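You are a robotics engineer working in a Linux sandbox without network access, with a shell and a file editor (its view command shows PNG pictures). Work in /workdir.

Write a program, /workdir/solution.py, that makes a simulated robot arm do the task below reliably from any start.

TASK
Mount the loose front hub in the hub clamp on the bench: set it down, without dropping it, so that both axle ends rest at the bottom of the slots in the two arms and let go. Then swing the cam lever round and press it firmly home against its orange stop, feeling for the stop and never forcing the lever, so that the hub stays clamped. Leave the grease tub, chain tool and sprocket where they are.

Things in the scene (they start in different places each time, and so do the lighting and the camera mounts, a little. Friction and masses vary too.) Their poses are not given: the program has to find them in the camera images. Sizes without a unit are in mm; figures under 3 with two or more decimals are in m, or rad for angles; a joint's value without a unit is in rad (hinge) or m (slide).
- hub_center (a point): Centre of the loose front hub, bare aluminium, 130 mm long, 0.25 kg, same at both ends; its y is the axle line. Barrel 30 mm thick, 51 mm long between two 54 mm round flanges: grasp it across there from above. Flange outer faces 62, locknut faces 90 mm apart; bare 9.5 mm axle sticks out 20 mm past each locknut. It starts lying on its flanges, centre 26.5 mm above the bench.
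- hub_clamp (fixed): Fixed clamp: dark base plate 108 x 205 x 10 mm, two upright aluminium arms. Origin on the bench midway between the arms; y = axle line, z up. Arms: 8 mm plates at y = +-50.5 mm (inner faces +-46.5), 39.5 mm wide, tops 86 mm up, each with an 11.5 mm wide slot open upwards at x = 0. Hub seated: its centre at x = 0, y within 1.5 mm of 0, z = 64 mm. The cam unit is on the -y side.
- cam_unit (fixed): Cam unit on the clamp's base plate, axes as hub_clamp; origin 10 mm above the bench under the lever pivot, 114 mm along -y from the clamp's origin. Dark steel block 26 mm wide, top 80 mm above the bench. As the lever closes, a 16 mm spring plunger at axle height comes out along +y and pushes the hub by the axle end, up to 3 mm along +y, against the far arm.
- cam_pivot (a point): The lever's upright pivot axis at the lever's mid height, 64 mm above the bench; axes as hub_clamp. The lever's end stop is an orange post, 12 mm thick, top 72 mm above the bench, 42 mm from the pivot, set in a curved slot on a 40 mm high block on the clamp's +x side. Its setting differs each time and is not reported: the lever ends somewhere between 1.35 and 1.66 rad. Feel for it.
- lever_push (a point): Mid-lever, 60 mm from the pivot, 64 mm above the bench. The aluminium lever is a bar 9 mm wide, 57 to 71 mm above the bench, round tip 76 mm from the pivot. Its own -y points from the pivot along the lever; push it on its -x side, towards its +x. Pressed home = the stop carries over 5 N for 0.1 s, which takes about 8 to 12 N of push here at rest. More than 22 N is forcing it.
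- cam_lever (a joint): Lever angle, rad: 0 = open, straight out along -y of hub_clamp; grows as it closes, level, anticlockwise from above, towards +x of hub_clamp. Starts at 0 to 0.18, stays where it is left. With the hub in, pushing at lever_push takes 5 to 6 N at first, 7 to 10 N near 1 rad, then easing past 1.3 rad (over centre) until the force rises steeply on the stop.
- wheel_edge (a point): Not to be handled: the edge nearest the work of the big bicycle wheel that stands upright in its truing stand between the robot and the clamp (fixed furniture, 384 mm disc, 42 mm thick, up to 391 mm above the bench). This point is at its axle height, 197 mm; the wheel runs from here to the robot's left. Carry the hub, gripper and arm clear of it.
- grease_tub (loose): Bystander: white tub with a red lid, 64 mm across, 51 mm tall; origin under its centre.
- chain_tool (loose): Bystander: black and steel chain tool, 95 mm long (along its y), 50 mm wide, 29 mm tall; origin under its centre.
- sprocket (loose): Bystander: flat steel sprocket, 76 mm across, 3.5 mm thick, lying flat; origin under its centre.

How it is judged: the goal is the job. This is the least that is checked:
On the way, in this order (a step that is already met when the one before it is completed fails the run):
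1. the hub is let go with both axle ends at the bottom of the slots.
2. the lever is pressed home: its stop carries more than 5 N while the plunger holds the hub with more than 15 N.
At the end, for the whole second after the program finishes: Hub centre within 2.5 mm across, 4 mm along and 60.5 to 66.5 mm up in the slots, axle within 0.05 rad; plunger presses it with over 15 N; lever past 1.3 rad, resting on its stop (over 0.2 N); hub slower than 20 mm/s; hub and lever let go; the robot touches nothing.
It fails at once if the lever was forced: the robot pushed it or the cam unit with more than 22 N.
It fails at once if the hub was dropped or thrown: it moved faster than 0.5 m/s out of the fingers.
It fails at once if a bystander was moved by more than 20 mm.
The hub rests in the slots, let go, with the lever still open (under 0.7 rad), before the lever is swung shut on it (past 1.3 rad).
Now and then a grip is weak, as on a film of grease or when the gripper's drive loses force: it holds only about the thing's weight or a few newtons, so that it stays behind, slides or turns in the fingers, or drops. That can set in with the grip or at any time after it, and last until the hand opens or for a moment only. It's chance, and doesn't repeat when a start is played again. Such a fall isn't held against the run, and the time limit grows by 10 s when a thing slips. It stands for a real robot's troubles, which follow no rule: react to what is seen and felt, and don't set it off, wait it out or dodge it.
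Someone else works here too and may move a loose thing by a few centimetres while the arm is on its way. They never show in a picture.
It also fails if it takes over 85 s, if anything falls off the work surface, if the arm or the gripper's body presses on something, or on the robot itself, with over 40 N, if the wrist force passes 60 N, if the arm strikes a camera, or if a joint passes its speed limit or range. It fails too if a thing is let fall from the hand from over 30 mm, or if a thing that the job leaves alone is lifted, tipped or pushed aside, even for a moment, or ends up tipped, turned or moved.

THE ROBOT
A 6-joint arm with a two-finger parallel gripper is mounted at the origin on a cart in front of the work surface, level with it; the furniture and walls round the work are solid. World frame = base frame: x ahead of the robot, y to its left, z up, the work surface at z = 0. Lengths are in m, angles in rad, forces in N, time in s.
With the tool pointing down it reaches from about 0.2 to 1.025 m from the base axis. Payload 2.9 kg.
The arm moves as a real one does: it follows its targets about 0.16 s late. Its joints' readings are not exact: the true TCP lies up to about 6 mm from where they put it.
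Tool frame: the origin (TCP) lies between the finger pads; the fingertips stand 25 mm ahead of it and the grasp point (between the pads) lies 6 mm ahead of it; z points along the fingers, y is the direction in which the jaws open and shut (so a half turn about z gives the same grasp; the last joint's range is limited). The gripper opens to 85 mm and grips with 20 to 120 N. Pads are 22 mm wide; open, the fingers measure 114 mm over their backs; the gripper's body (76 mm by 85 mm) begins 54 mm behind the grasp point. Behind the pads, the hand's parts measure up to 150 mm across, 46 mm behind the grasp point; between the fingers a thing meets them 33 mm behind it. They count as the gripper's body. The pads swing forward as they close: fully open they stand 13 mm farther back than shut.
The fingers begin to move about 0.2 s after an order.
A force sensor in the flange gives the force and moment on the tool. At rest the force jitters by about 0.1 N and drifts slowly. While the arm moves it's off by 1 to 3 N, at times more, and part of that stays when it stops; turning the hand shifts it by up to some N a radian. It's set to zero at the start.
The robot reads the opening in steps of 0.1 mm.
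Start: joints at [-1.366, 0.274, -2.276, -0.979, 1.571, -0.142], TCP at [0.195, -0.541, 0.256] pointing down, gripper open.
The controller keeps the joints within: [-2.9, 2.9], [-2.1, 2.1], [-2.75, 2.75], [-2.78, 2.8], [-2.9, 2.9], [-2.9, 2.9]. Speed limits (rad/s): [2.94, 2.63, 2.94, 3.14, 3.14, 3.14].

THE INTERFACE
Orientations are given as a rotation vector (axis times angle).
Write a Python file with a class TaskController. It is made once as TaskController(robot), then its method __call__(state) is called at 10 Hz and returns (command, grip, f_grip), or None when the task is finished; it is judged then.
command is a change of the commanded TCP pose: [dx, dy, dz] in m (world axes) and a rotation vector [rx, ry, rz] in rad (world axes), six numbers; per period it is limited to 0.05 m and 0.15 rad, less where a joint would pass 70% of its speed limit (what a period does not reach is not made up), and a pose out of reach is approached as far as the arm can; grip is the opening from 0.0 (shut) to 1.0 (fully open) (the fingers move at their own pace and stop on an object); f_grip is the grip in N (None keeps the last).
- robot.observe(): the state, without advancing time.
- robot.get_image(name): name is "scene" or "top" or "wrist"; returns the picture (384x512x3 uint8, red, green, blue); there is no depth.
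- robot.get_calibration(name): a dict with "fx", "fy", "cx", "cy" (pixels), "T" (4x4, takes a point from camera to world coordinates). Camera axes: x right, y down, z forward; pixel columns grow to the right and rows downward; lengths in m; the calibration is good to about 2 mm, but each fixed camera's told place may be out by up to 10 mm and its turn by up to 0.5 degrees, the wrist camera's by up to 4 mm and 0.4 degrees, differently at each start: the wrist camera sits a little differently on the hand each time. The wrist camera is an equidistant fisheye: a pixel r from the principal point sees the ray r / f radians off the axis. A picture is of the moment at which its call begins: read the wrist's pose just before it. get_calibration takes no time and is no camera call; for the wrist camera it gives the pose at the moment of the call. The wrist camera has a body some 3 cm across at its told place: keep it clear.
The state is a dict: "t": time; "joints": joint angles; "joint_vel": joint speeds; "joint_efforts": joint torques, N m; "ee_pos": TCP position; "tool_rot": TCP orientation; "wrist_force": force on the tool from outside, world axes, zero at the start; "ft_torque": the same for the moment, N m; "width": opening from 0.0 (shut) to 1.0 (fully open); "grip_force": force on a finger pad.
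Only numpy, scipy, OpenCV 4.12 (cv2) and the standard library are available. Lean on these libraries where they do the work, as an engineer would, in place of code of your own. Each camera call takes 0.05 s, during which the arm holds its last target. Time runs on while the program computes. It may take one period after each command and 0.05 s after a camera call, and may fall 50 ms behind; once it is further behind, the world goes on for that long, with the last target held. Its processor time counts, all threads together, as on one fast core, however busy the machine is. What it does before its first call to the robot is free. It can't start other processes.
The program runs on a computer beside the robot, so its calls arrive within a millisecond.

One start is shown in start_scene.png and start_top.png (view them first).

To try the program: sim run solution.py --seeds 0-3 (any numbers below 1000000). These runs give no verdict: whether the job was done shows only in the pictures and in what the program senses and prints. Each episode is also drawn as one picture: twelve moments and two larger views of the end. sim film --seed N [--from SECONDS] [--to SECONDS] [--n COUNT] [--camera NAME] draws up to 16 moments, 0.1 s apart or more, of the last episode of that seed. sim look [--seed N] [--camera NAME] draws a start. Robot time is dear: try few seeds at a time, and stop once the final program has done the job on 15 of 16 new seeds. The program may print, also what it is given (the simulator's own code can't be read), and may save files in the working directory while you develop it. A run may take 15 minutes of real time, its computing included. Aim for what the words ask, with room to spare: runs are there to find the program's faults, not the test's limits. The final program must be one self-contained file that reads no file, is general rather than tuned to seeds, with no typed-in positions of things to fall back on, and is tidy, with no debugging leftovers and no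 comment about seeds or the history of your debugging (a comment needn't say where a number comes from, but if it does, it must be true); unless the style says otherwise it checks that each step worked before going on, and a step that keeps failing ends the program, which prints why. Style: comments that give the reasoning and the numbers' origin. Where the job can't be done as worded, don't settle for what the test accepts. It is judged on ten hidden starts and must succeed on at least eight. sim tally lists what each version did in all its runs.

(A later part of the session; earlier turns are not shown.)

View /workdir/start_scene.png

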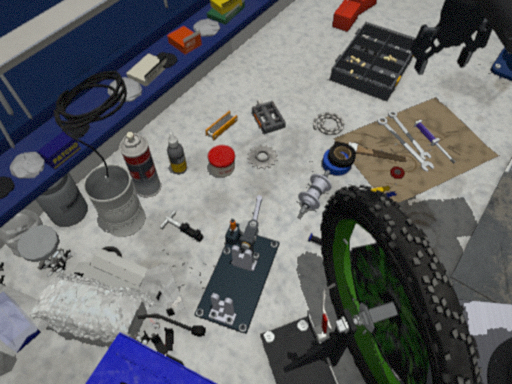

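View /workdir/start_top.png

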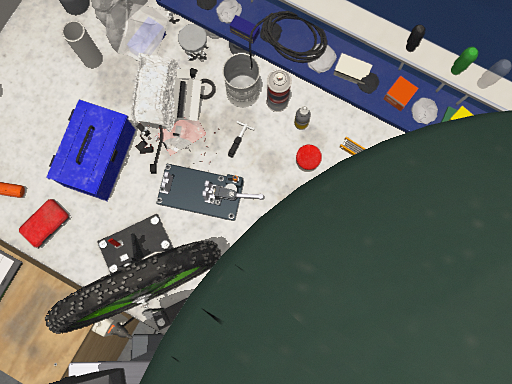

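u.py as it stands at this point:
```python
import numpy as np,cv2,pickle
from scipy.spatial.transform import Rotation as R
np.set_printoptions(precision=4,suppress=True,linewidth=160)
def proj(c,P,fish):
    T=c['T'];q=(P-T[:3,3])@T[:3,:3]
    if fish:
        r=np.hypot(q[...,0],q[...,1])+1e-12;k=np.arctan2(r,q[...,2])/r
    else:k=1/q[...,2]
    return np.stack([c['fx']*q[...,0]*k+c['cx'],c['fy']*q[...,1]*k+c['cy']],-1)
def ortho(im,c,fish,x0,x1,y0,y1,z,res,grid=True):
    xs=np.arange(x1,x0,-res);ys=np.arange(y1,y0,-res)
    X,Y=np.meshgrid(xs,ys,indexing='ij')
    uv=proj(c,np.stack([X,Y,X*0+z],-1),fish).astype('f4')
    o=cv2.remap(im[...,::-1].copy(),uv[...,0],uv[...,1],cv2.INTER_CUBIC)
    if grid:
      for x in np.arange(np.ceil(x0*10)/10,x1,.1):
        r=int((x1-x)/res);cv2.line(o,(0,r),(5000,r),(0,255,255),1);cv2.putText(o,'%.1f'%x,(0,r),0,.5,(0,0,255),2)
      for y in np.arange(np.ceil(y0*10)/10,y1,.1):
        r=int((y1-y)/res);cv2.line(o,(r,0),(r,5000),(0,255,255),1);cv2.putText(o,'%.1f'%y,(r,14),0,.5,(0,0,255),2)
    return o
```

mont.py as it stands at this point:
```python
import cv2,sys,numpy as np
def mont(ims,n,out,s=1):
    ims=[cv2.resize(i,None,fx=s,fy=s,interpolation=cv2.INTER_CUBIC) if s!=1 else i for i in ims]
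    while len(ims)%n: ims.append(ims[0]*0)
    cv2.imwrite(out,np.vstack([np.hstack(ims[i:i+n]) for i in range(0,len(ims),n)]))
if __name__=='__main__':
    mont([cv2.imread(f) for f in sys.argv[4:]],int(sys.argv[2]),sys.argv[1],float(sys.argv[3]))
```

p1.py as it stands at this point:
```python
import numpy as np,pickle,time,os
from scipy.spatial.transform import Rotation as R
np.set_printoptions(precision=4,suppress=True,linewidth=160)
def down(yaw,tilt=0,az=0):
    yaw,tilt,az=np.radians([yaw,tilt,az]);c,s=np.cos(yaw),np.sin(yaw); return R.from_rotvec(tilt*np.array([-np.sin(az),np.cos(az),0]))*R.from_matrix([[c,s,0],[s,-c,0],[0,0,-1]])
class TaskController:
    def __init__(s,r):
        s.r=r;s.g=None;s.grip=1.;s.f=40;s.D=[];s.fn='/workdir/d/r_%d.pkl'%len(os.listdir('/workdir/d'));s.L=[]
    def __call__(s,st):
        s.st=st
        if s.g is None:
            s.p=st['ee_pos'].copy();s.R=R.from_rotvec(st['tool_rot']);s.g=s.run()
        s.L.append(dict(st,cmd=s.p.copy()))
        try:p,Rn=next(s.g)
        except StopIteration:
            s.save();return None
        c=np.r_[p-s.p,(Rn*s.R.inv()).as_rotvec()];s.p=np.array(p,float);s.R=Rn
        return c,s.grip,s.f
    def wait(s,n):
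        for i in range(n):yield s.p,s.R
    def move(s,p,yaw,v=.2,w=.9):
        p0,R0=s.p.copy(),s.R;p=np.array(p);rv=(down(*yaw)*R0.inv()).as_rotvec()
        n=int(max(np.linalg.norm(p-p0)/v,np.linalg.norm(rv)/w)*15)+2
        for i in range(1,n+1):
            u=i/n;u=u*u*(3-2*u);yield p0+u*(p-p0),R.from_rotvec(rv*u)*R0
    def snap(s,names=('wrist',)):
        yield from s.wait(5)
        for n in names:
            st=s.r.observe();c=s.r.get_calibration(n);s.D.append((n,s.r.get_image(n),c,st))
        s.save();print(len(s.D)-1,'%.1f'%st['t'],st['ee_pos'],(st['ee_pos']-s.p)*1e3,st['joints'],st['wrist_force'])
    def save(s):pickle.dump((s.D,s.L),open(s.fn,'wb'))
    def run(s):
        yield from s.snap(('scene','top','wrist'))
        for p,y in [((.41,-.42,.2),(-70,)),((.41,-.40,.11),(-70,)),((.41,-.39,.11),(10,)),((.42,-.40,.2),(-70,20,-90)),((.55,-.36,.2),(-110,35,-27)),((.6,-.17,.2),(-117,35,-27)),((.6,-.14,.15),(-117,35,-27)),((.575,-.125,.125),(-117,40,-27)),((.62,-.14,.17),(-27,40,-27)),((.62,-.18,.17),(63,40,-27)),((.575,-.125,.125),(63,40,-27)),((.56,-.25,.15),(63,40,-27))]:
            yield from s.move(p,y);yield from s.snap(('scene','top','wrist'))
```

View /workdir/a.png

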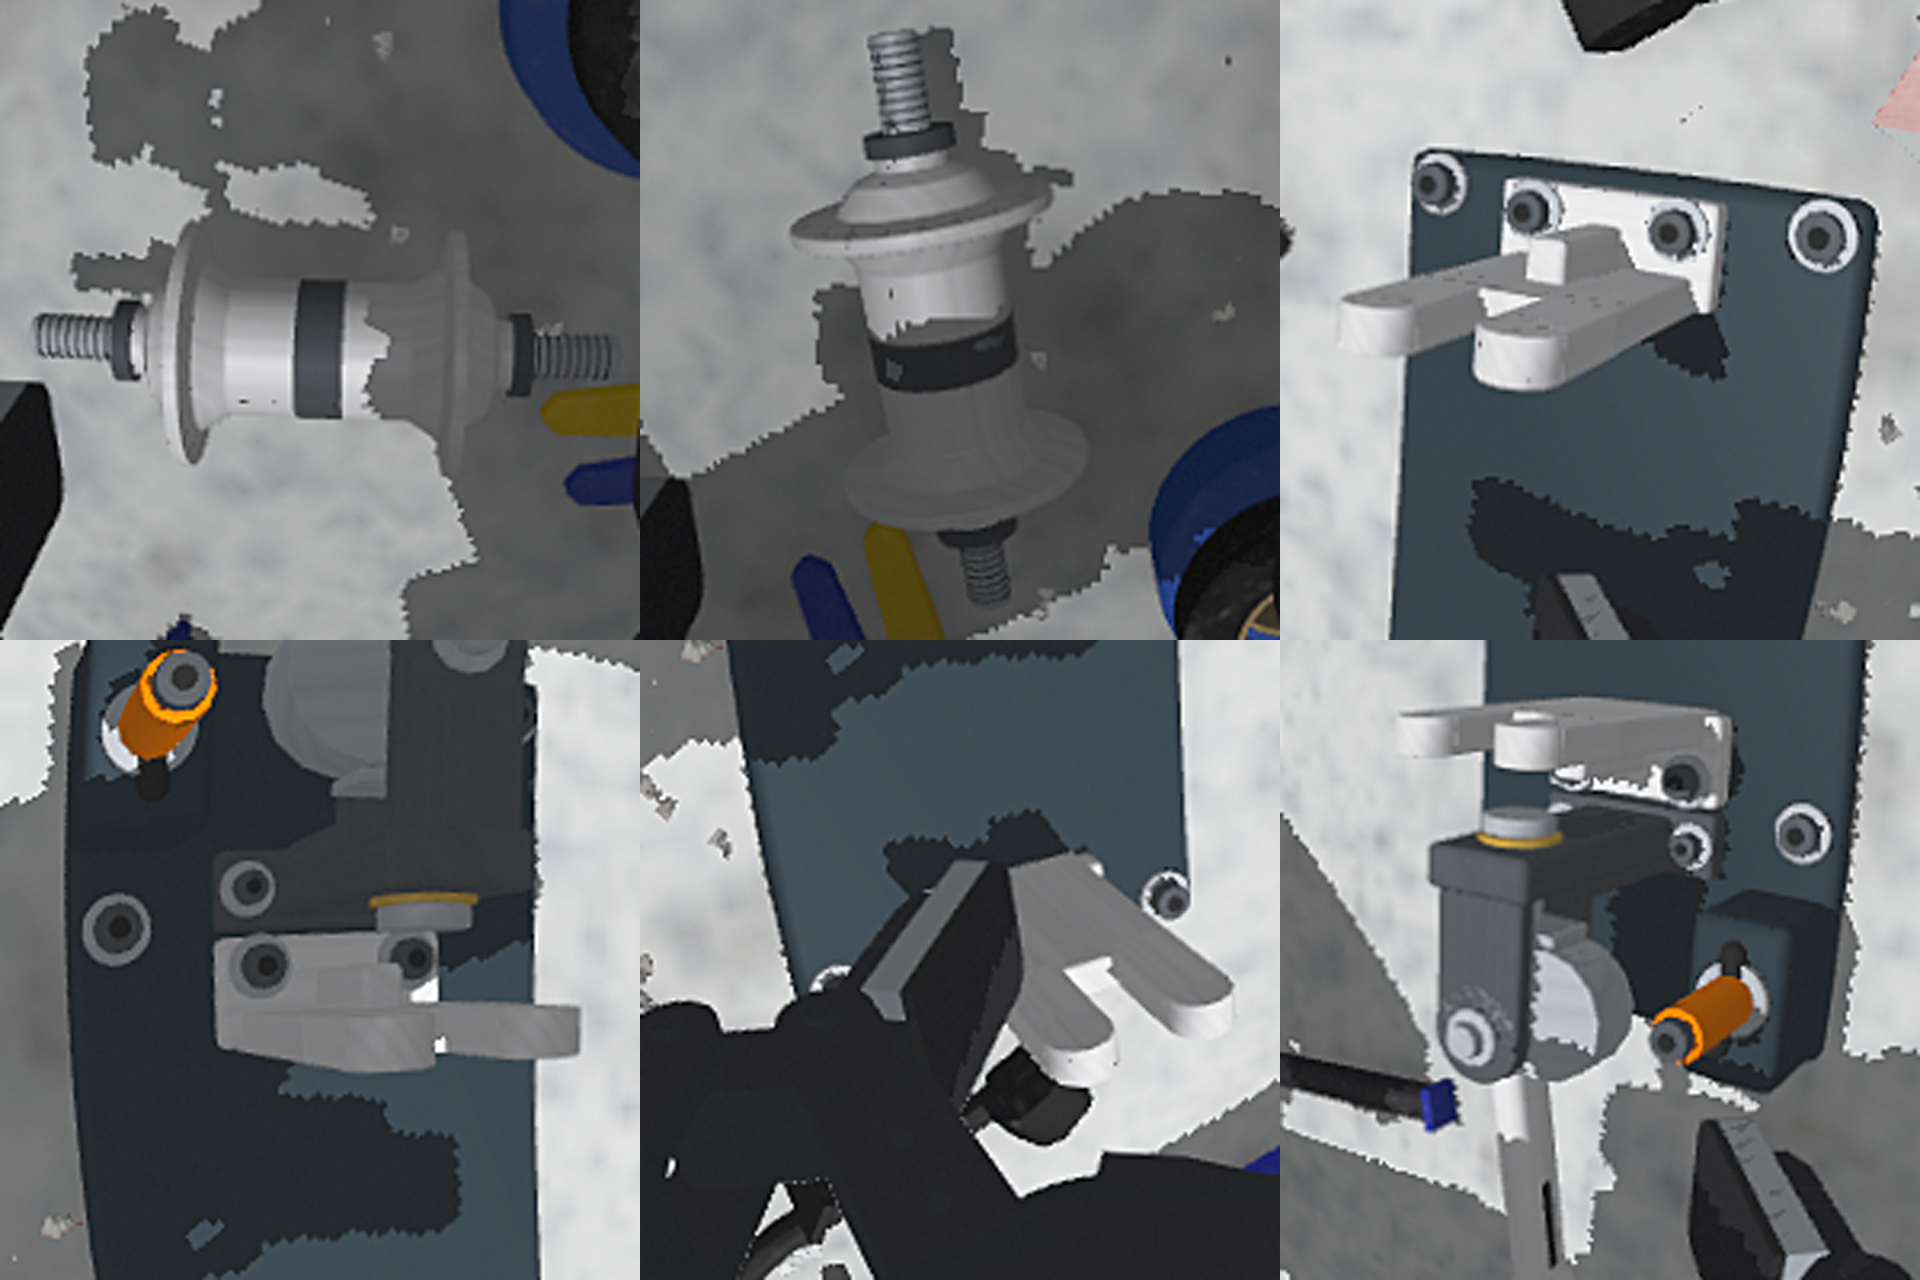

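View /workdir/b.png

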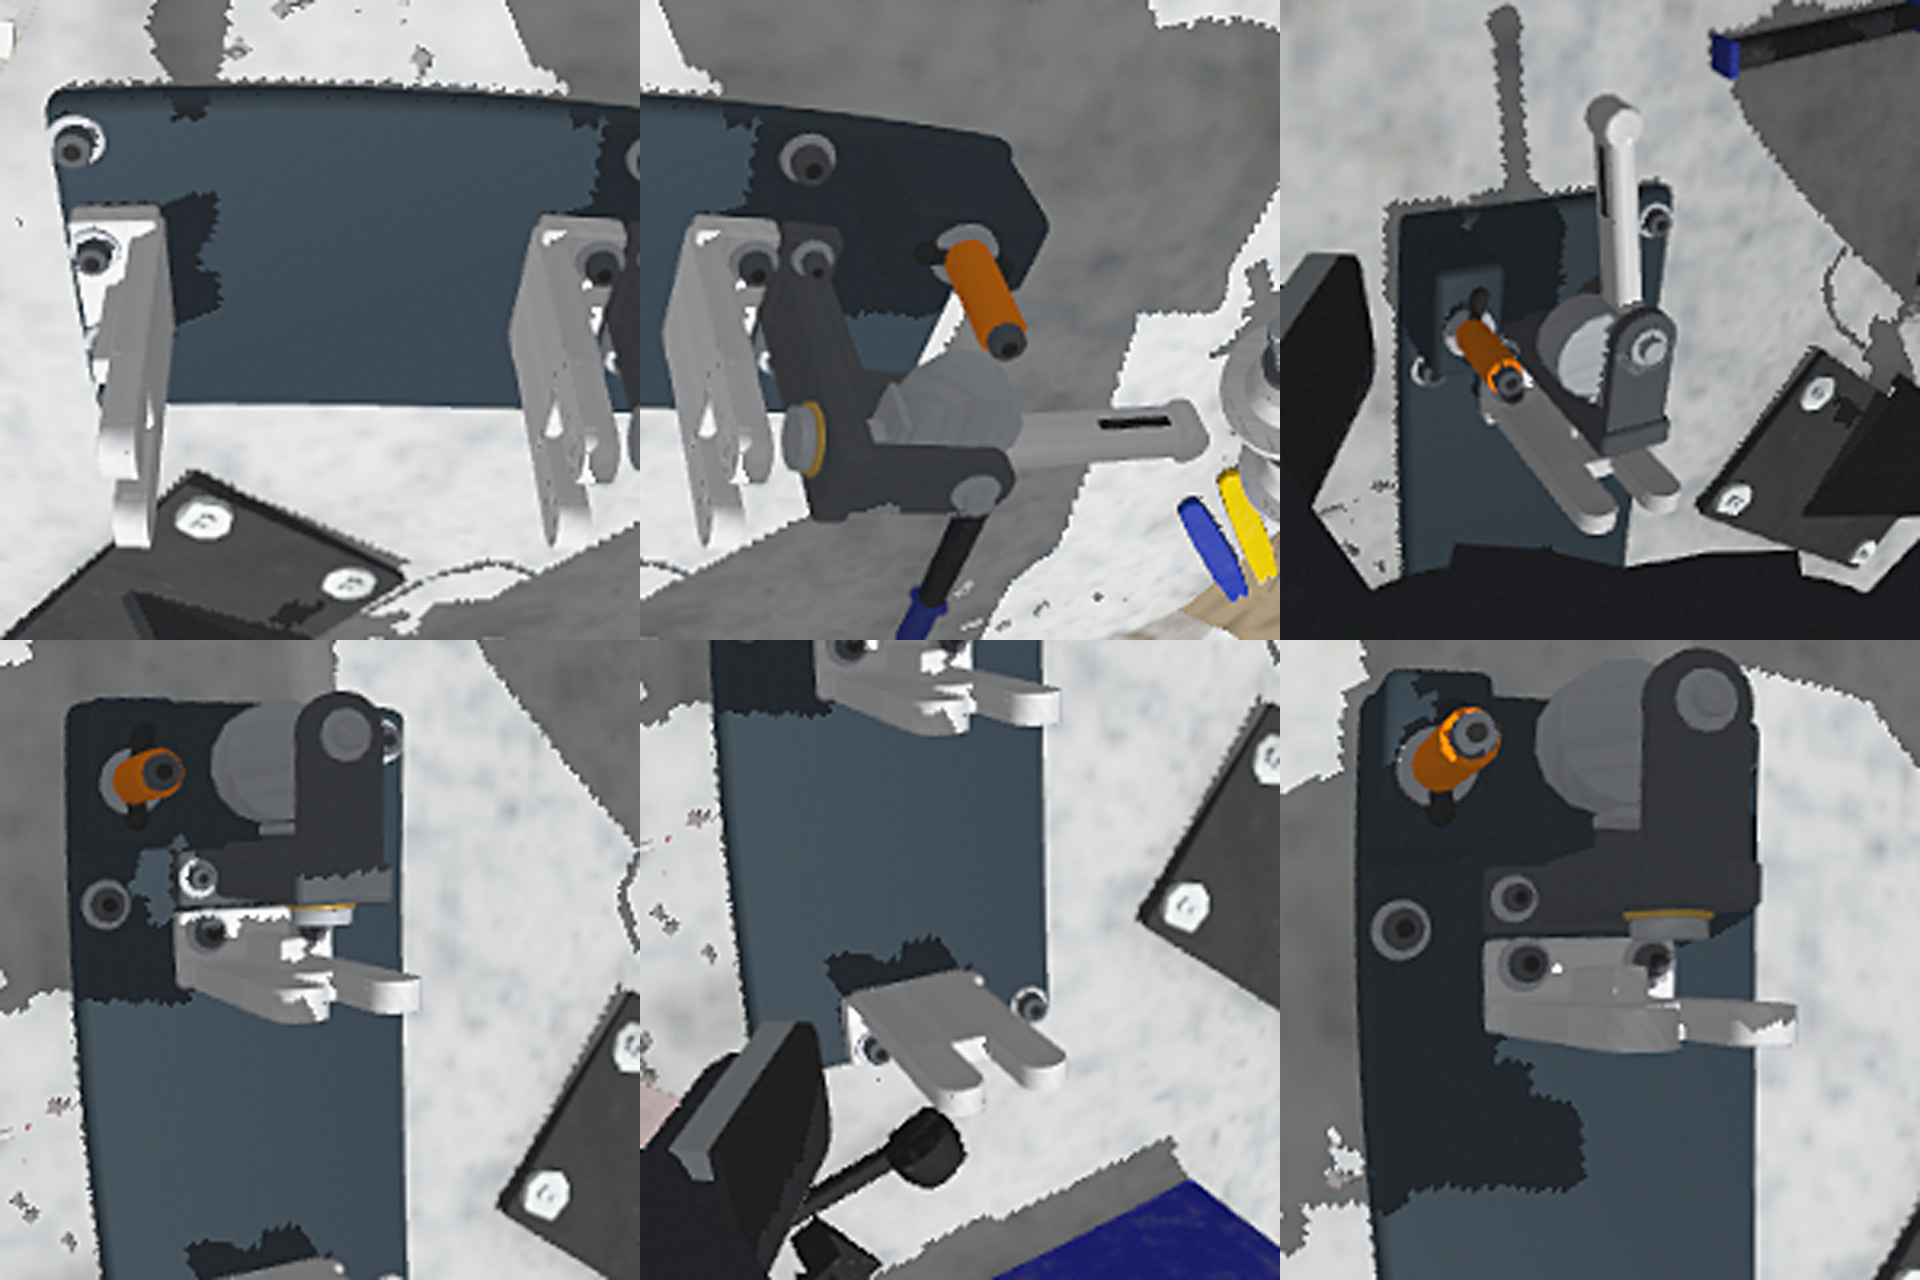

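```bash
cd /workdir; cat base.txt > p2.py; cat >> p2.py <<'E'
    def run(s):
        yield from s.snap(('scene','top','wrist'))
        for p,y in [((.42,-.40,.2),(-70,20,-60)),((.42,-.38,.12),(-90,15,-60))]:
            yield from s.move(p,y,.3);yield from s.snap()
E
sim run p2.py --seeds 1-8 | grep -v '^    '; ls d
python3 - <<'E'
from u import *
D,L=pickle.load(open('d/r_1.pkl','rb'))
Rs=R.from_rotvec([l['tool_rot'] for l in L]).as_matrix();F=np.array([l['wrist_force'] for l in L]);v=np.array([abs(l['joint_vel']).max() for l in L])
A=(Rs-Rs[0]);m=v<.02
b=np.linalg.lstsq(A[m].reshape(-1,3),F[m].ravel(),rcond=None)[0];e=F-A@b
print(b,e[m].std(0),e.std(0),abs(e).max(0))
for i in range(0,len(L),6):print('%.1f'%L[i]['t'],'%.2f'%v[i],e[i],F[i],L[i]['ft_torque'])
E
```

```text
seed 1: ran (5.25 s)
  peaks (forces smoothed over 0.04 s; joint_speed as a share of its limit): {'wrist_N': 1.16, 'joint_speed': 0.26}
  printed:
seed 2: ran (5.25 s)
  peaks (forces smoothed over 0.04 s; joint_speed as a share of its limit): {'wrist_N': 1.16, 'joint_speed': 0.26}; upsets: ['hub was moved 19 mm at 2.0 s']
  printed:
seed 3: ran (5.25 s)
  peaks (forces smoothed over 0.04 s; joint_speed as a share of its limit): {'wrist_N': 1.16, 'joint_speed': 0.26}; upsets: ['hub was moved 25 mm at 1.3 s']
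  printed:
seed 4: ran (5.25 s)
  peaks (forces smoothed over 0.04 s; joint_speed as a share of its limit): {'wrist_N': 1.16, 'joint_speed': 0.26}
  printed:
seed 5: ran (5.25 s)
  peaks (forces smoothed over 0.04 s; joint_speed as a share of its limit): {'wrist_N': 1.16, 'joint_speed': 0.26}
  printed:
seed 6: ran (5.25 s)
  peaks (forces smoothed over 0.04 s; joint_speed as a share of its limit): {'wrist_N': 1.16, 'joint_speed': 0.26}
  printed:
seed 7: ran (5.25 s)
  peaks (forces smoothed over 0.04 s; joint_speed as a share of its limit): {'wrist_N': 1.16, 'joint_speed': 0.26}
  printed:
seed 8: ran (5.25 s)
  peaks (forces smoothed over 0.04 s; joint_speed as a share of its limit): {'wrist_N': 1.16, 'joint_speed': 0.26}; upsets: ['hub was moved 16 mm at 2.3 s']
  printed:
seed 1 drawn, picture: /workdir/pics/film_11_1.png
seed 2 drawn, picture: /workdir/pics/film_11_2.png
seed 3 drawn, picture: /workdir/pics/film_11_3.png
seed 4 drawn, picture: /workdir/pics/film_11_4.png
seed 5 drawn, picture: /workdir/pics/film_11_5.png
seed 6 drawn, picture: /workdir/pics/film_11_6.png
seed 7 drawn, picture: /workdir/pics/film_11_7.png
seed 8 drawn, picture: /workdir/pics/film_11_8.png
8 run
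p0_0.pkl
r_1.pkl
r_2.pkl
r_3.pkl
[-8.1652 -5.0111  1.0988] [0.2455 0.3011 0.2259] [0.3887 0.4183 0.3786] [1.3436 1.6407 1.2806]
0.0 0.00 [0. 0. 0.] [0. 0. 0.] [-0.0001 -0.0012  0.0007]
0.8 0.00 [0.1444 0.0466 0.3004] [0.1444 0.0466 0.3005] [ 0.0028 -0.01    0.0051]
1.4 0.26 [-0.7998 -0.121  -0.7118] [-0.8058 -0.1225 -0.7354] [-0.0293  0.024  -0.0189]
1.9 0.32 [ 0.4909  0.2679 -0.3711] [ 0.4681  0.2714 -0.3817] [ 0.012   0.0213 -0.0088]
2.5 0.14 [-0.1327  0.0316 -0.2163] [-0.1584  0.0357 -0.2263] [ 0.0042 -0.0167  0.0002]
3.1 0.00 [-0.1876 -0.1567 -0.5828] [-0.2016 -0.156  -0.6009] [-0.0069  0.0234 -0.0102]
3.9 0.55 [-0.0305 -0.2606 -0.5359] [-0.0456 -0.2654 -0.6025] [0.0192 0.0202 0.0065]
4.5 0.01 [ 0.1475 -0.1744 -0.1231] [ 0.1271 -0.1725 -0.1428] [-0.028  -0.0035 -0.0255]
5.2 0.39 [-0.2248 -0.9248  0.0822] [-0.9561 -0.8054  0.062 ] [-0.0202  0.0224  0.0038]
5.8 0.78 [ 0.1266 -0.1944 -0.2938] [-4.1589 -0.2903 -0.3069] [0.0008 0.1383 0.0196]
6.5 0.77 [-0.2444 -0.069  -0.1655] [-8.6263 -2.3622 -0.1638] [-0.0905  0.2928  0.052 ]
7.0 0.39 [-0.1434 -0.8239  0.0971] [-10.6757  -5.9699   0.1102] [-0.1804  0.3842  0.0984]
7.7 0.01 [ 0.2617 -0.3156 -0.3068] [-10.5862  -6.1785  -0.3109] [-0.2107  0.352   0.0952]
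8.4 0.39 [-0.373  -0.1184 -0.1355] [-10.949   -5.3085   0.0725] [-0.1947  0.3534  0.0946]
9.0 0.74 [-0.4327 -0.4286 -0.0648] [-8.9772 -2.7887  1.0684] [-0.1317  0.2551  0.0956]
9.6 0.71 [ 0.4171 -0.6288  0.2598] [-4.0526 -0.7956  2.6222] [-0.1292  0.1045  0.0387]
10.2 0.35 [-0.5851  0.0601 -0.8948] [-1.4514  0.0388  2.2398] [-0.2054  0.0098  0.0163]
10.8 0.00 [-0.1659  0.3372 -0.1371] [-0.1931  0.1533  3.1205] [-0.1941 -0.0104  0.0098]
11.6 0.63 [-0.7603  0.1325 -0.1549] [ 0.0244 -0.1579  2.6344] [-0.1858 -0.0142 -0.0014]
12.2 0.90 [ 0.5988 -0.101  -0.2954] [ 3.8878 -1.4055  0.1574] [-0.2179 -0.3147 -0.0099]
12.8 0.28 [-0.4761  0.2221  0.5814] [ 3.9167 -2.5163 -1.2903] [-0.2525 -0.4969 -0.0007]
13.5 0.01 [-0.4908 -0.0132  0.2543] [ 3.8677 -2.825  -1.8458] [-0.2694 -0.4714  0.0361]
14.1 0.27 [-0.2748 -0.0518  1.0452] [ 4.2153 -3.0873 -1.2401] [-0.2944 -0.5125  0.0269]
14.7 0.25 [ 0.026  -0.0664 -0.2054] [ 4.7899 -3.5676 -2.7888] [-0.2817 -0.5386  0.0203]
15.3 0.00 [-0.1227 -0.4703  0.1475] [ 4.7392 -4.1571 -2.5468] [-0.3157 -0.5278  0.0153]
16.1 0.29 [-0.0534 -0.5188  1.0119] [ 4.8493 -4.2228 -1.6345] [-0.3027 -0.5037  0.0333]
16.6 0.00 [0.2291 0.2819 0.0155] [ 5.0869 -3.401  -2.6804] [-0.2943 -0.5462  0.0416]
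17.4 0.07 [-0.5606  0.1212 -0.6112] [ 4.0299 -3.4322 -3.5711] [-0.3398 -0.5826  0.031 ]
18.1 0.08 [ 0.1842 -0.2084 -0.234 ] [ 4.7308 -3.7347 -3.2252] [-0.3466 -0.5999  0.0337]
18.8 0.59 [-0.1789  0.0514 -0.1821] [ 3.4917 -2.0377 -1.9803] [-0.2719 -0.5553  0.0132]
19.4 0.82 [-0.4291 -0.2086 -1.2806] [ 0.6211 -0.4254 -0.3789] [-0.2   -0.393 -0.02 ]
19.9 0.75 [-0.674  -0.4237 -0.1254] [-3.3265 -0.5507  3.569 ] [-0.1578 -0.2484  0.0493]
20.6 0.36 [-0.1088 -0.1634 -0.5229] [-5.4532 -1.5358  4.7125] [-0.1618 -0.1864  0.0939]
21.1 0.00 [-0.2904  0.2293 -0.1822] [-6.1582 -1.5261  5.3047] [-0.1747 -0.1418  0.1277]
21.9 0.37 [-0.3605  0.0461  0.1201] [-6.7399 -2.1371  5.8352] [-0.1535 -0.1102  0.1488]
22.5 0.76 [-0.0246  0.2361 -0.0125] [-8.5365 -4.4565  6.344 ] [-0.208  -0.0902  0.2279]
23.1 0.85 [-0.3032  0.7802  0.0287] [-10.5346  -8.2021   6.0192] [-0.2821 -0.0427  0.3549]
23.7 0.61 [-0.462   0.2768  0.1937] [-10.7046 -12.6375   4.6792] [-0.3852 -0.0656  0.4742]
24.3 0.07 [ 0.4324 -0.1055 -0.3271] [ -9.2796 -14.6706   3.1467] [-0.4558 -0.1141  0.4946]
25.1 0.07 [0.0447 0.3843 0.3786] [ -9.6548 -14.2068   3.8366] [-0.4235 -0.0772  0.5115]
25.6 0.25 [ 0.083  -0.1256 -0.6005] [ -9.5674 -14.76     2.9215] [-0.4356 -0.1245  0.4927]
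26.4 0.00 [-0.0379 -0.477  -0.3323] [ -9.7345 -15.0709   3.1289] [-0.4679 -0.125   0.5407]
27.0 0.22 [-0.5708  0.2271  0.2984] [-10.2825 -14.3484   3.7503] [-0.4369 -0.1042  0.5073]
27.6 0.01 [0.0767 0.2584 0.0135] [ -9.6273 -14.3275   3.4681] [-0.4521 -0.0995  0.5116]
```

```bash
cd /workdir; sed -i "s#s.fn='/workdir/d/r_%d.pkl'%len(os.listdir('/workdir/d'))#s.fn='/workdir/d/s_%d.pkl'%(abs(r.get_calibration('top')['T'][0,3])*1e6)#" p2.py base.txt; sim run p2.py --seeds 9-14 | grep -v '^    '|grep -v drawn; ls d
python3 - <<'E'
from u import *
from mont import mont
import glob
ims=[];w=[]
for f in ['d/r_2.pkl','d/r_3.pkl']+sorted(glob.glob('d/s_*')):
    D,L=pickle.load(open(f,'rb'))
    a=ortho(D[1][1],D[1][2],0,.25,.75,-.55,0.05,0,.0012);b=ortho(D[3][1],D[3][2],1,.25,.75,-.55,0.05,0.026,.0012);a[:,300:]=b[:,300:]
    ims.append(a);w.append(D[4][1][...,::-1])
mont(ims,4,'a.png');mont(w,4,'b.png')
E
```

View /workdir/a.png

View /workdir/b.png

```text
seed 9: ran (5.25 s)
  peaks (forces smoothed over 0.04 s; joint_speed as a share of its limit): {'wrist_N': 1.16, 'joint_speed': 0.26}; upsets: ['hub was moved 22 mm at 2.1 s']
  printed:
seed 10: ran (5.25 s)
  peaks (forces smoothed over 0.04 s; joint_speed as a share of its limit): {'wrist_N': 1.16, 'joint_speed': 0.26}
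  printed:
seed 11: ran (5.25 s)
  peaks (forces smoothed over 0.04 s; joint_speed as a share of its limit): {'wrist_N': 1.16, 'joint_speed': 0.26}
  printed:
seed 12: ran (5.25 s)
  peaks (forces smoothed over 0.04 s; joint_speed as a share of its limit): {'wrist_N': 1.16, 'joint_speed': 0.26}
  printed:
seed 13: ran (5.25 s)
  peaks (forces smoothed over 0.04 s; joint_speed as a share of its limit): {'wrist_N': 1.16, 'joint_speed': 0.26}; upsets: ['hub was moved 32 mm at 1.5 s']
  printed:
seed 14: ran (5.25 s)
  peaks (forces smoothed over 0.04 s; joint_speed as a share of its limit): {'wrist_N': 1.16, 'joint_speed': 0.26}
  printed:
6 run
p0_0.pkl
r_1.pkl
r_2.pkl
r_3.pkl
s_270925.pkl
s_271347.pkl
s_272322.pkl
s_274670.pkl
s_285103.pkl
s_295888.pkl
```

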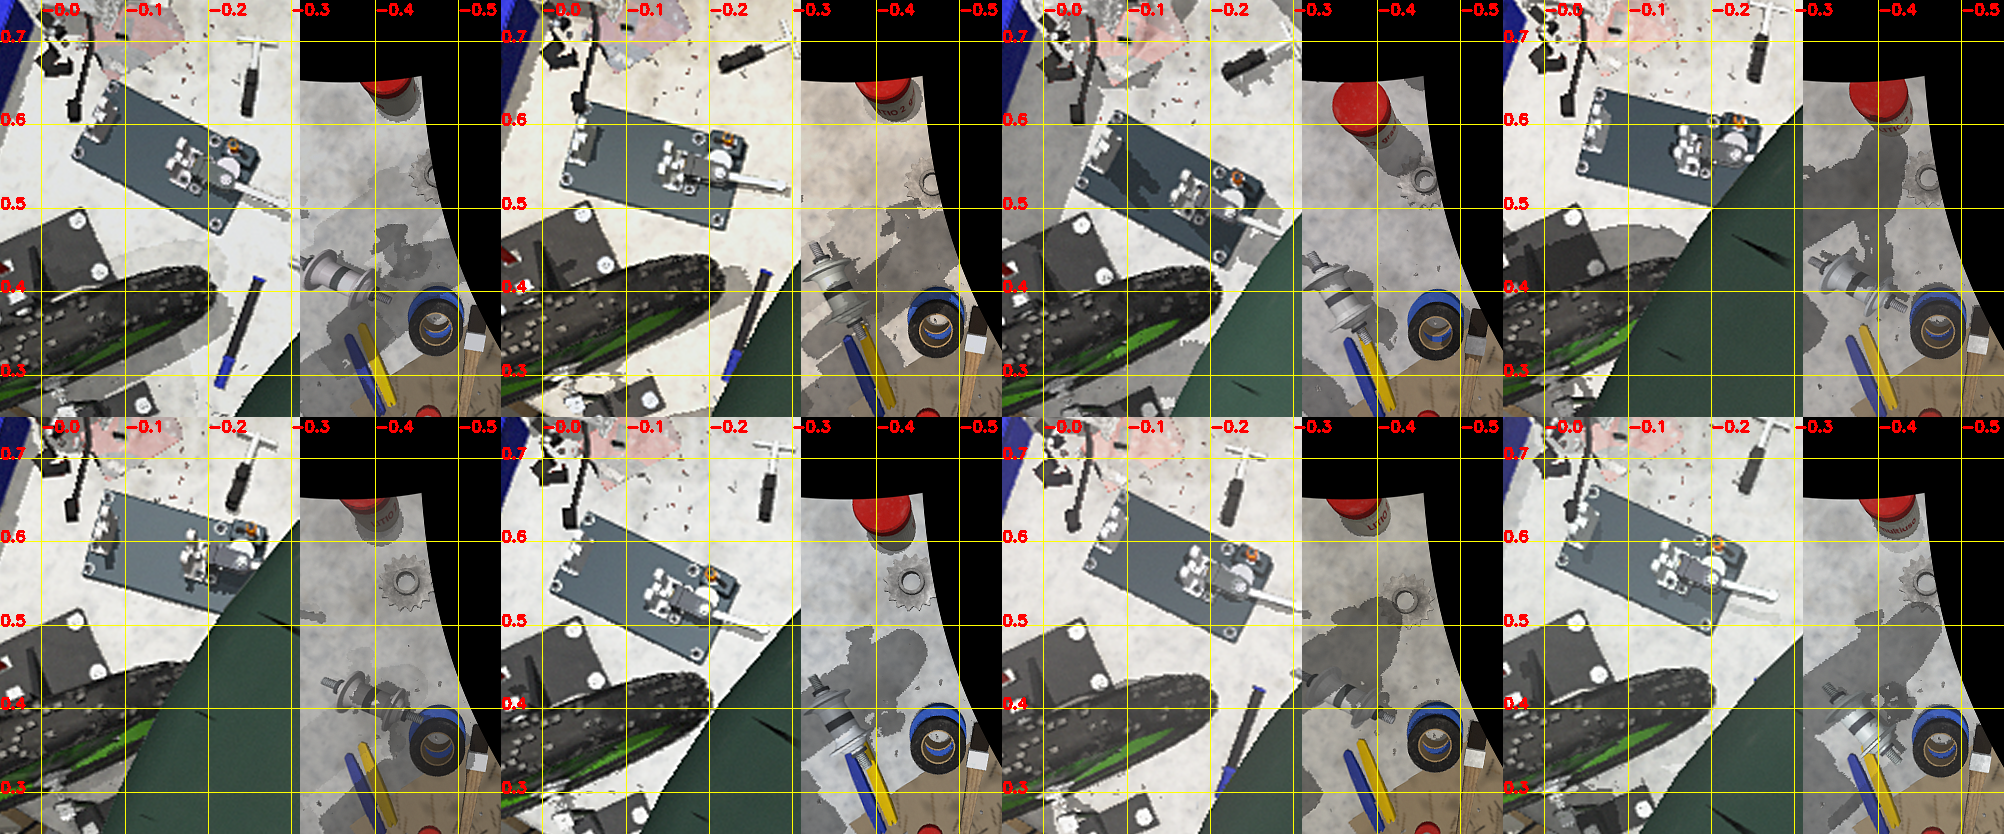

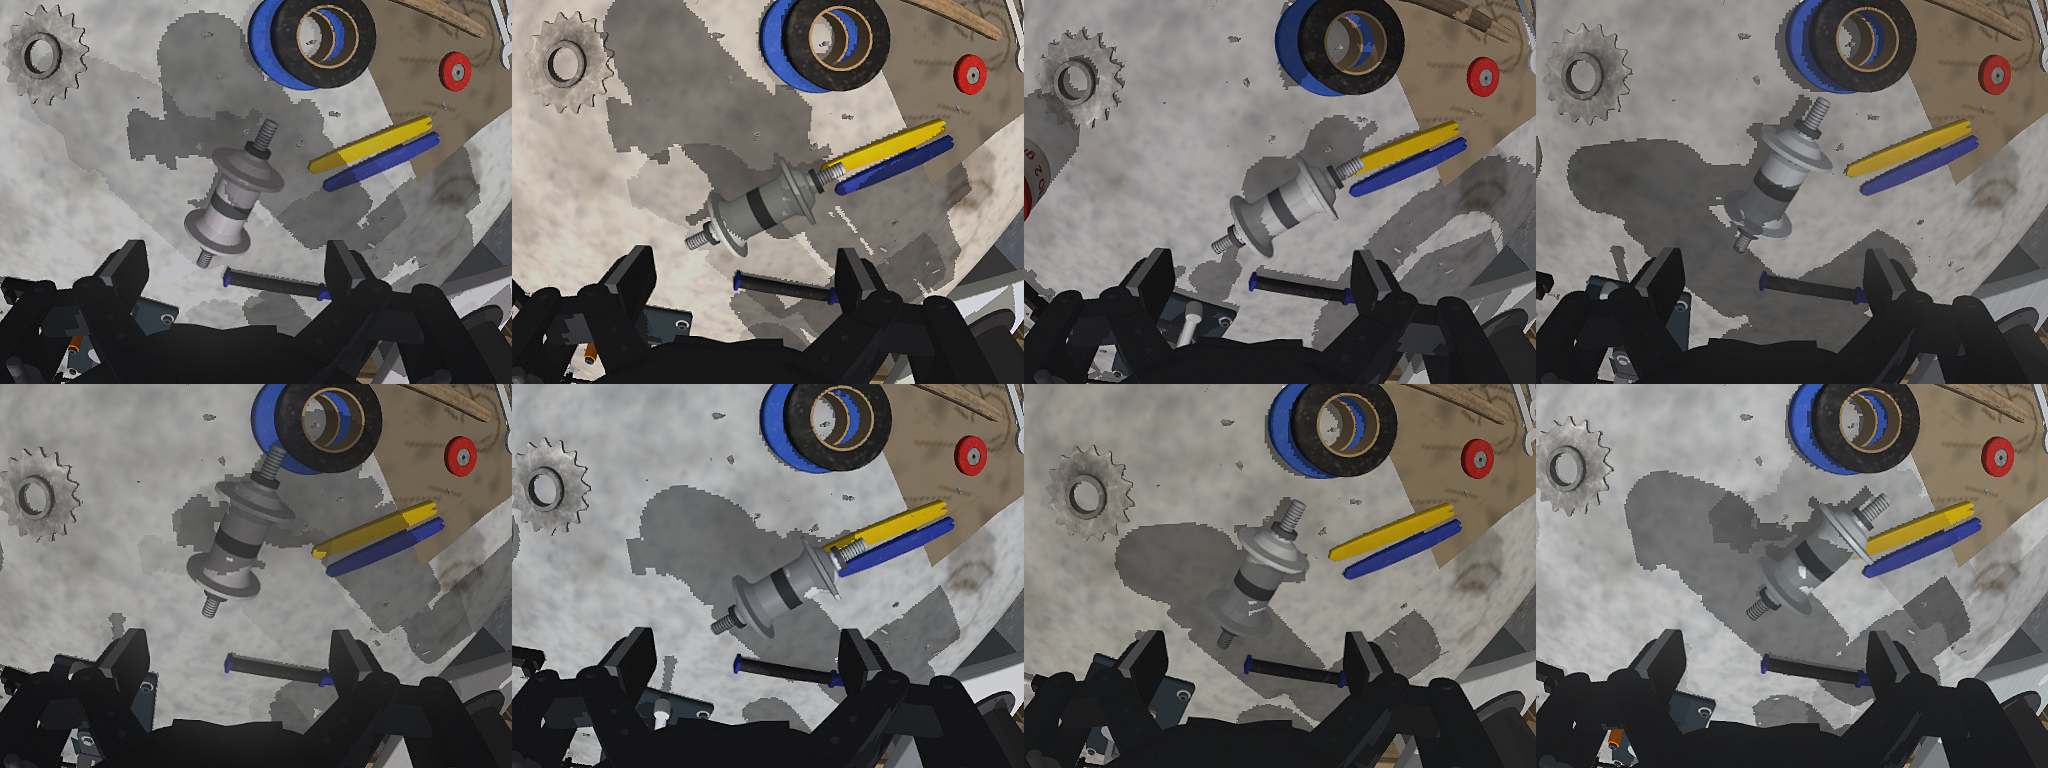

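```bash
cd /workdir; cat > v1.py <<'E'
import cv2
import numpy as np
from scipy.optimize import least_squares
from scipy.spatial.transform import Rotation

cv2.setNumThreads(1)

MM = 1e-3
EX, EY, UP = np.eye(3)
WHEEL_RADIUS, WHEEL_HALF, WHEEL_AXLE_Z = 0.192, 0.021, 0.197

def unit(v):
    return v / (np.linalg.norm(v, axis=-1, keepdims=True) + 1e-12)

def heading(angle):
    """Level unit vector(s) at the given azimuth."""
    return np.stack([np.cos(angle), np.sin(angle), np.zeros_like(angle)], -1)

def grid(*axes):
    return np.stack(np.meshgrid(*axes, indexing="ij"), -1).reshape(-1, len(axes))

def place(points, poses):
    """Model points (n, 3) put at each of the poses (m, 3) = x, y, yaw: (m, n, 3)."""
    x, y = heading(poses[:, None, 2]), heading(poses[:, None, 2] + np.pi / 2)
    origin = poses[:, None, :] * [1, 1, 0]
    return origin + points[:, :1] * x + points[:, 1:2] * y + points[:, 2:] * UP

class View:
    def __init__(self, image, calibration, fisheye):
        self.fisheye = fisheye
        self.focal = np.array([calibration["fx"], calibration["fy"]])
        self.centre = np.array([calibration["cx"], calibration["cy"]])
        pose = np.asarray(calibration["T"])
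        self.axes, self.eye = pose[:3, :3], pose[:3, 3]
        rgb = image.astype(np.float32)
        self.grey = rgb.mean(2)
        logs = np.log(rgb + 6)
        self.shade = logs.mean(2)
        lit = self.grey > np.percentile(self.grey, 60)
        logs -= np.median((logs - self.shade[..., None])[lit][::7], 0)
        self.blue = logs[..., 2] - logs[..., 0]
        self.green = logs[..., 1] - logs[..., 0]

    def project(self, points):
        q = (points - self.eye) @ self.axes
        if self.fisheye:
            r = np.hypot(q[..., 0], q[..., 1]) + 1e-12
            scale = np.arctan2(r, q[..., 2]) / r
        else:
            scale = 1 / np.maximum(q[..., 2], 1e-3)
        return q[..., :2] * scale[..., None] * self.focal + self.centre

    def read(self, layer, pixels, outside=0.0):
        flat = pixels.reshape(-1, 2).astype(np.float32)
        rows = np.pad(flat, ((0, -len(flat) % 1024), (0, 0))).reshape(-1, 1024, 2)
        values = cv2.remap(layer, rows, None, cv2.INTER_LINEAR, borderValue=outside)
        return values.ravel()[:len(flat)].reshape(pixels.shape[:-1])

    def at(self, layer, points):
        return self.read(layer, self.project(points))

def polish(score, pose, step, rounds=3):
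    for _ in range(rounds):
        poses = pose + grid(*[np.linspace(-1, 1, 5)] * 3) * step
        scores = score(poses)
        pose, step = poses[scores.argmax()], np.array(step) / 2
    return pose, scores.max()

def reachable_floor(step):
    xy = grid(np.arange(0, 1.0, step), np.arange(-1.0, 1.0, step))
    radius = np.linalg.norm(xy, axis=1)
    return xy[(radius > 0.2) & (radius < 1.0)]

def with_yaws(xy, yaws):
    return np.column_stack([np.repeat(xy, len(yaws), 0), np.tile(yaws, len(xy))])

def find_wheel(views):
    masks = []
    for view in views:
        tyre = (view.grey < 0.4 * np.percentile(view.grey, 80)) & (view.blue < 0.2)
        mask = cv2.morphologyEx(tyre.astype(np.float32), cv2.MORPH_CLOSE, np.ones((5, 5))) * 2 - 1
        mask[view.green > 0.15] = 0
        masks.append(cv2.GaussianBlur(mask, (0, 0), 1.5))
    angle = np.linspace(-0.3, np.pi + 0.3, 21)
    spoke = np.column_stack([np.cos(angle), 0 * angle, np.sin(angle)])
    ring = spoke * (WHEEL_RADIUS - WHEEL_HALF) + WHEEL_AXLE_Z * UP

    def score(poses):
        core = place(ring, poses)
        tangent = np.gradient(core, axis=1)
        total = 0
        for view, mask in zip(views, masks):
            side = unit(np.cross(tangent, core - view.eye)) * WHEEL_HALF
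            for sign in (-1, 1):
                inside, outside = (view.at(mask, core + sign * k * side) for k in (0.6, 1.6))
                total = total + (inside + np.maximum(inside - outside, 0) / 2).mean(1)
        return total / (2 * len(views))

    xy = reachable_floor(0.015)
    crown = np.column_stack([xy, np.full(len(xy), ring[:, 2].max())])
    xy = xy[np.all([v.at(m, crown) > 0.5 for v, m in zip(views, masks)], 0)]
    poses = with_yaws(xy, np.arange(0, np.pi, 0.1))
    return polish(score, poses[score(poses).argmax()], [0.02, 0.02, 0.1])

PLATE_X, PLATE_Y = (-0.050, 0.058), (-0.135, 0.070)
def find_clamp(views):
    masks = []
    for view in views:
        plate = (view.blue > 0.13) & (view.blue < 0.6) & (view.green > 0.4 * view.blue) & (view.green < view.blue)
        orange = (view.blue < -0.6) & (view.green > 0.8 * view.blue)
        masks.append([cv2.GaussianBlur(m.astype(np.float32), (0, 0), s) for m, s in ((plate, 1), (orange, 2))])
    def rim(margin):
        (x0, x1), (y0, y1) = (np.add(span, (-margin, margin)) for span in (PLATE_X, PLATE_Y))
        xy = np.vstack([grid([x0, x1], np.linspace(y0, y1, 9)), grid(np.linspace(x0, x1, 7)[1:-1], [y0, y1])])
        return np.column_stack([xy, np.full(len(xy), 0.008)])
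    inner, outer = rim(-0.006), rim(0.008)
    post = 0.042 * heading(np.linspace(0, 0.35, 4)) + [0, -0.114, 0.06]
    def score(poses):
        total = 0
        for view, (plate, orange) in zip(views, masks):
            total = total + view.at(plate, place(inner, poses)).mean(1) - view.at(plate, place(outer, poses)).mean(1)
            total = total + np.minimum(view.at(orange, place(post, poses)).max(1), 0.2)
        return total / len(views)
    xy = reachable_floor(0.01)
    middle = np.column_stack([xy, np.full(len(xy), 0.01)])
    xy = xy[np.all([v.at(m[0], middle) > 0.5 for v, m in zip(views, masks)], 0)]
    poses = with_yaws(xy, np.arange(-np.pi, np.pi, 0.1))
    print(len(poses))
    return polish(score, poses[score(poses).argmax()], [0.01, 0.01, 0.08])
E
cat > t1.py <<'E'
from u import *
from v1 import *
import glob,time
from mont import mont
ims=[]
for f in ['d/r_1.pkl','d/r_2.pkl','d/r_3.pkl']+sorted(glob.glob('d/s_*')):
    D,L=pickle.load(open(f,'rb'))
    t=time.time();V=[View(d[1],d[2],0) for d in D[:2]];w=find_wheel(V);t1=time.time();c=find_clamp(V);print(w,c,t1-t,time.time()-t1)
    for v,d in zip(V,D):
        im=d[1][...,::-1].copy();a=np.linspace(0,6.28,80)
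        P=np.vstack([np.c_[.192*np.cos(a),0*a+s,.197+.192*np.sin(a)] for s in (-.021,.021)])
        for p in v.project(np.vstack([place(P,w[0][None])[0],place(grid(PLATE_X,PLATE_Y,[.01]),c[0][None])[0],place(grid([0],[-.0505,.0505,-.114],[.086]),c[0][None])[0]])):cv2.circle(im,tuple(p.round().astype(int)),1,(0,0,255),-1)
        ims.append(im)
mont(ims[:12],4,'a.png')
E
python3 t1.py
```

View /workdir/a.png

```text
5670
(array([ 0.325 , -0.0425,  1.975 ]), np.float32(1.2962445)) (array([ 0.5713, -0.1337, -0.5016]), np.float32(0.6376458)) 0.0657186508178711 0.06929445266723633
6804
(array([ 0.3225, -0.0425,  1.975 ]), np.float32(1.3348887)) (array([ 0.575 , -0.12  , -0.4816]), np.float32(0.77831024)) 0.05649113655090332 0.07846450805664062
6993
(array([ 0.3275, -0.04  ,  1.9875]), np.float32(1.2716706)) (array([ 0.5613, -0.0975, -0.2616]), np.float32(0.7446657)) 0.04865407943725586 0.07530736923217773
6363
(array([ 0.3175, -0.0425,  1.9875]), np.float32(1.2876205)) (array([ 0.54  , -0.12  , -0.4816]), np.float32(0.76883376)) 0.050194501876831055 0.06548309326171875
6552
(array([ 0.32  , -0.0275,  2.025 ]), np.float32(1.1413361)) (array([ 0.5713, -0.1337, -0.2116]), np.float32(0.68091893)) 0.043972015380859375 0.06483983993530273
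5103
(array([ 0.3275, -0.035 ,  1.9875]), np.float32(1.0644749)) (array([ 0.5875, -0.1275, -0.3016]), np.float32(0.58864194)) 0.05075573921203613 0.05776238441467285
7245
(array([ 0.3225, -0.035 ,  1.9875]), np.float32(1.2684692)) (array([ 0.5538, -0.095 , -0.4416]), np.float32(0.83682746)) 0.04769277572631836 0.07387661933898926
7056
(array([ 0.3225, -0.04  ,  2.0125]), np.float32(1.321742)) (array([ 0.5825, -0.1275, -0.4716]), np.float32(0.77221435)) 0.04902219772338867 0.0748758316040039
5859
(array([ 0.325, -0.035,  1.975]), np.float32(1.2398896)) (array([ 0.5825, -0.1   , -0.4216]), np.float32(0.6213841)) 0.04964590072631836 0.0690913200378418
```

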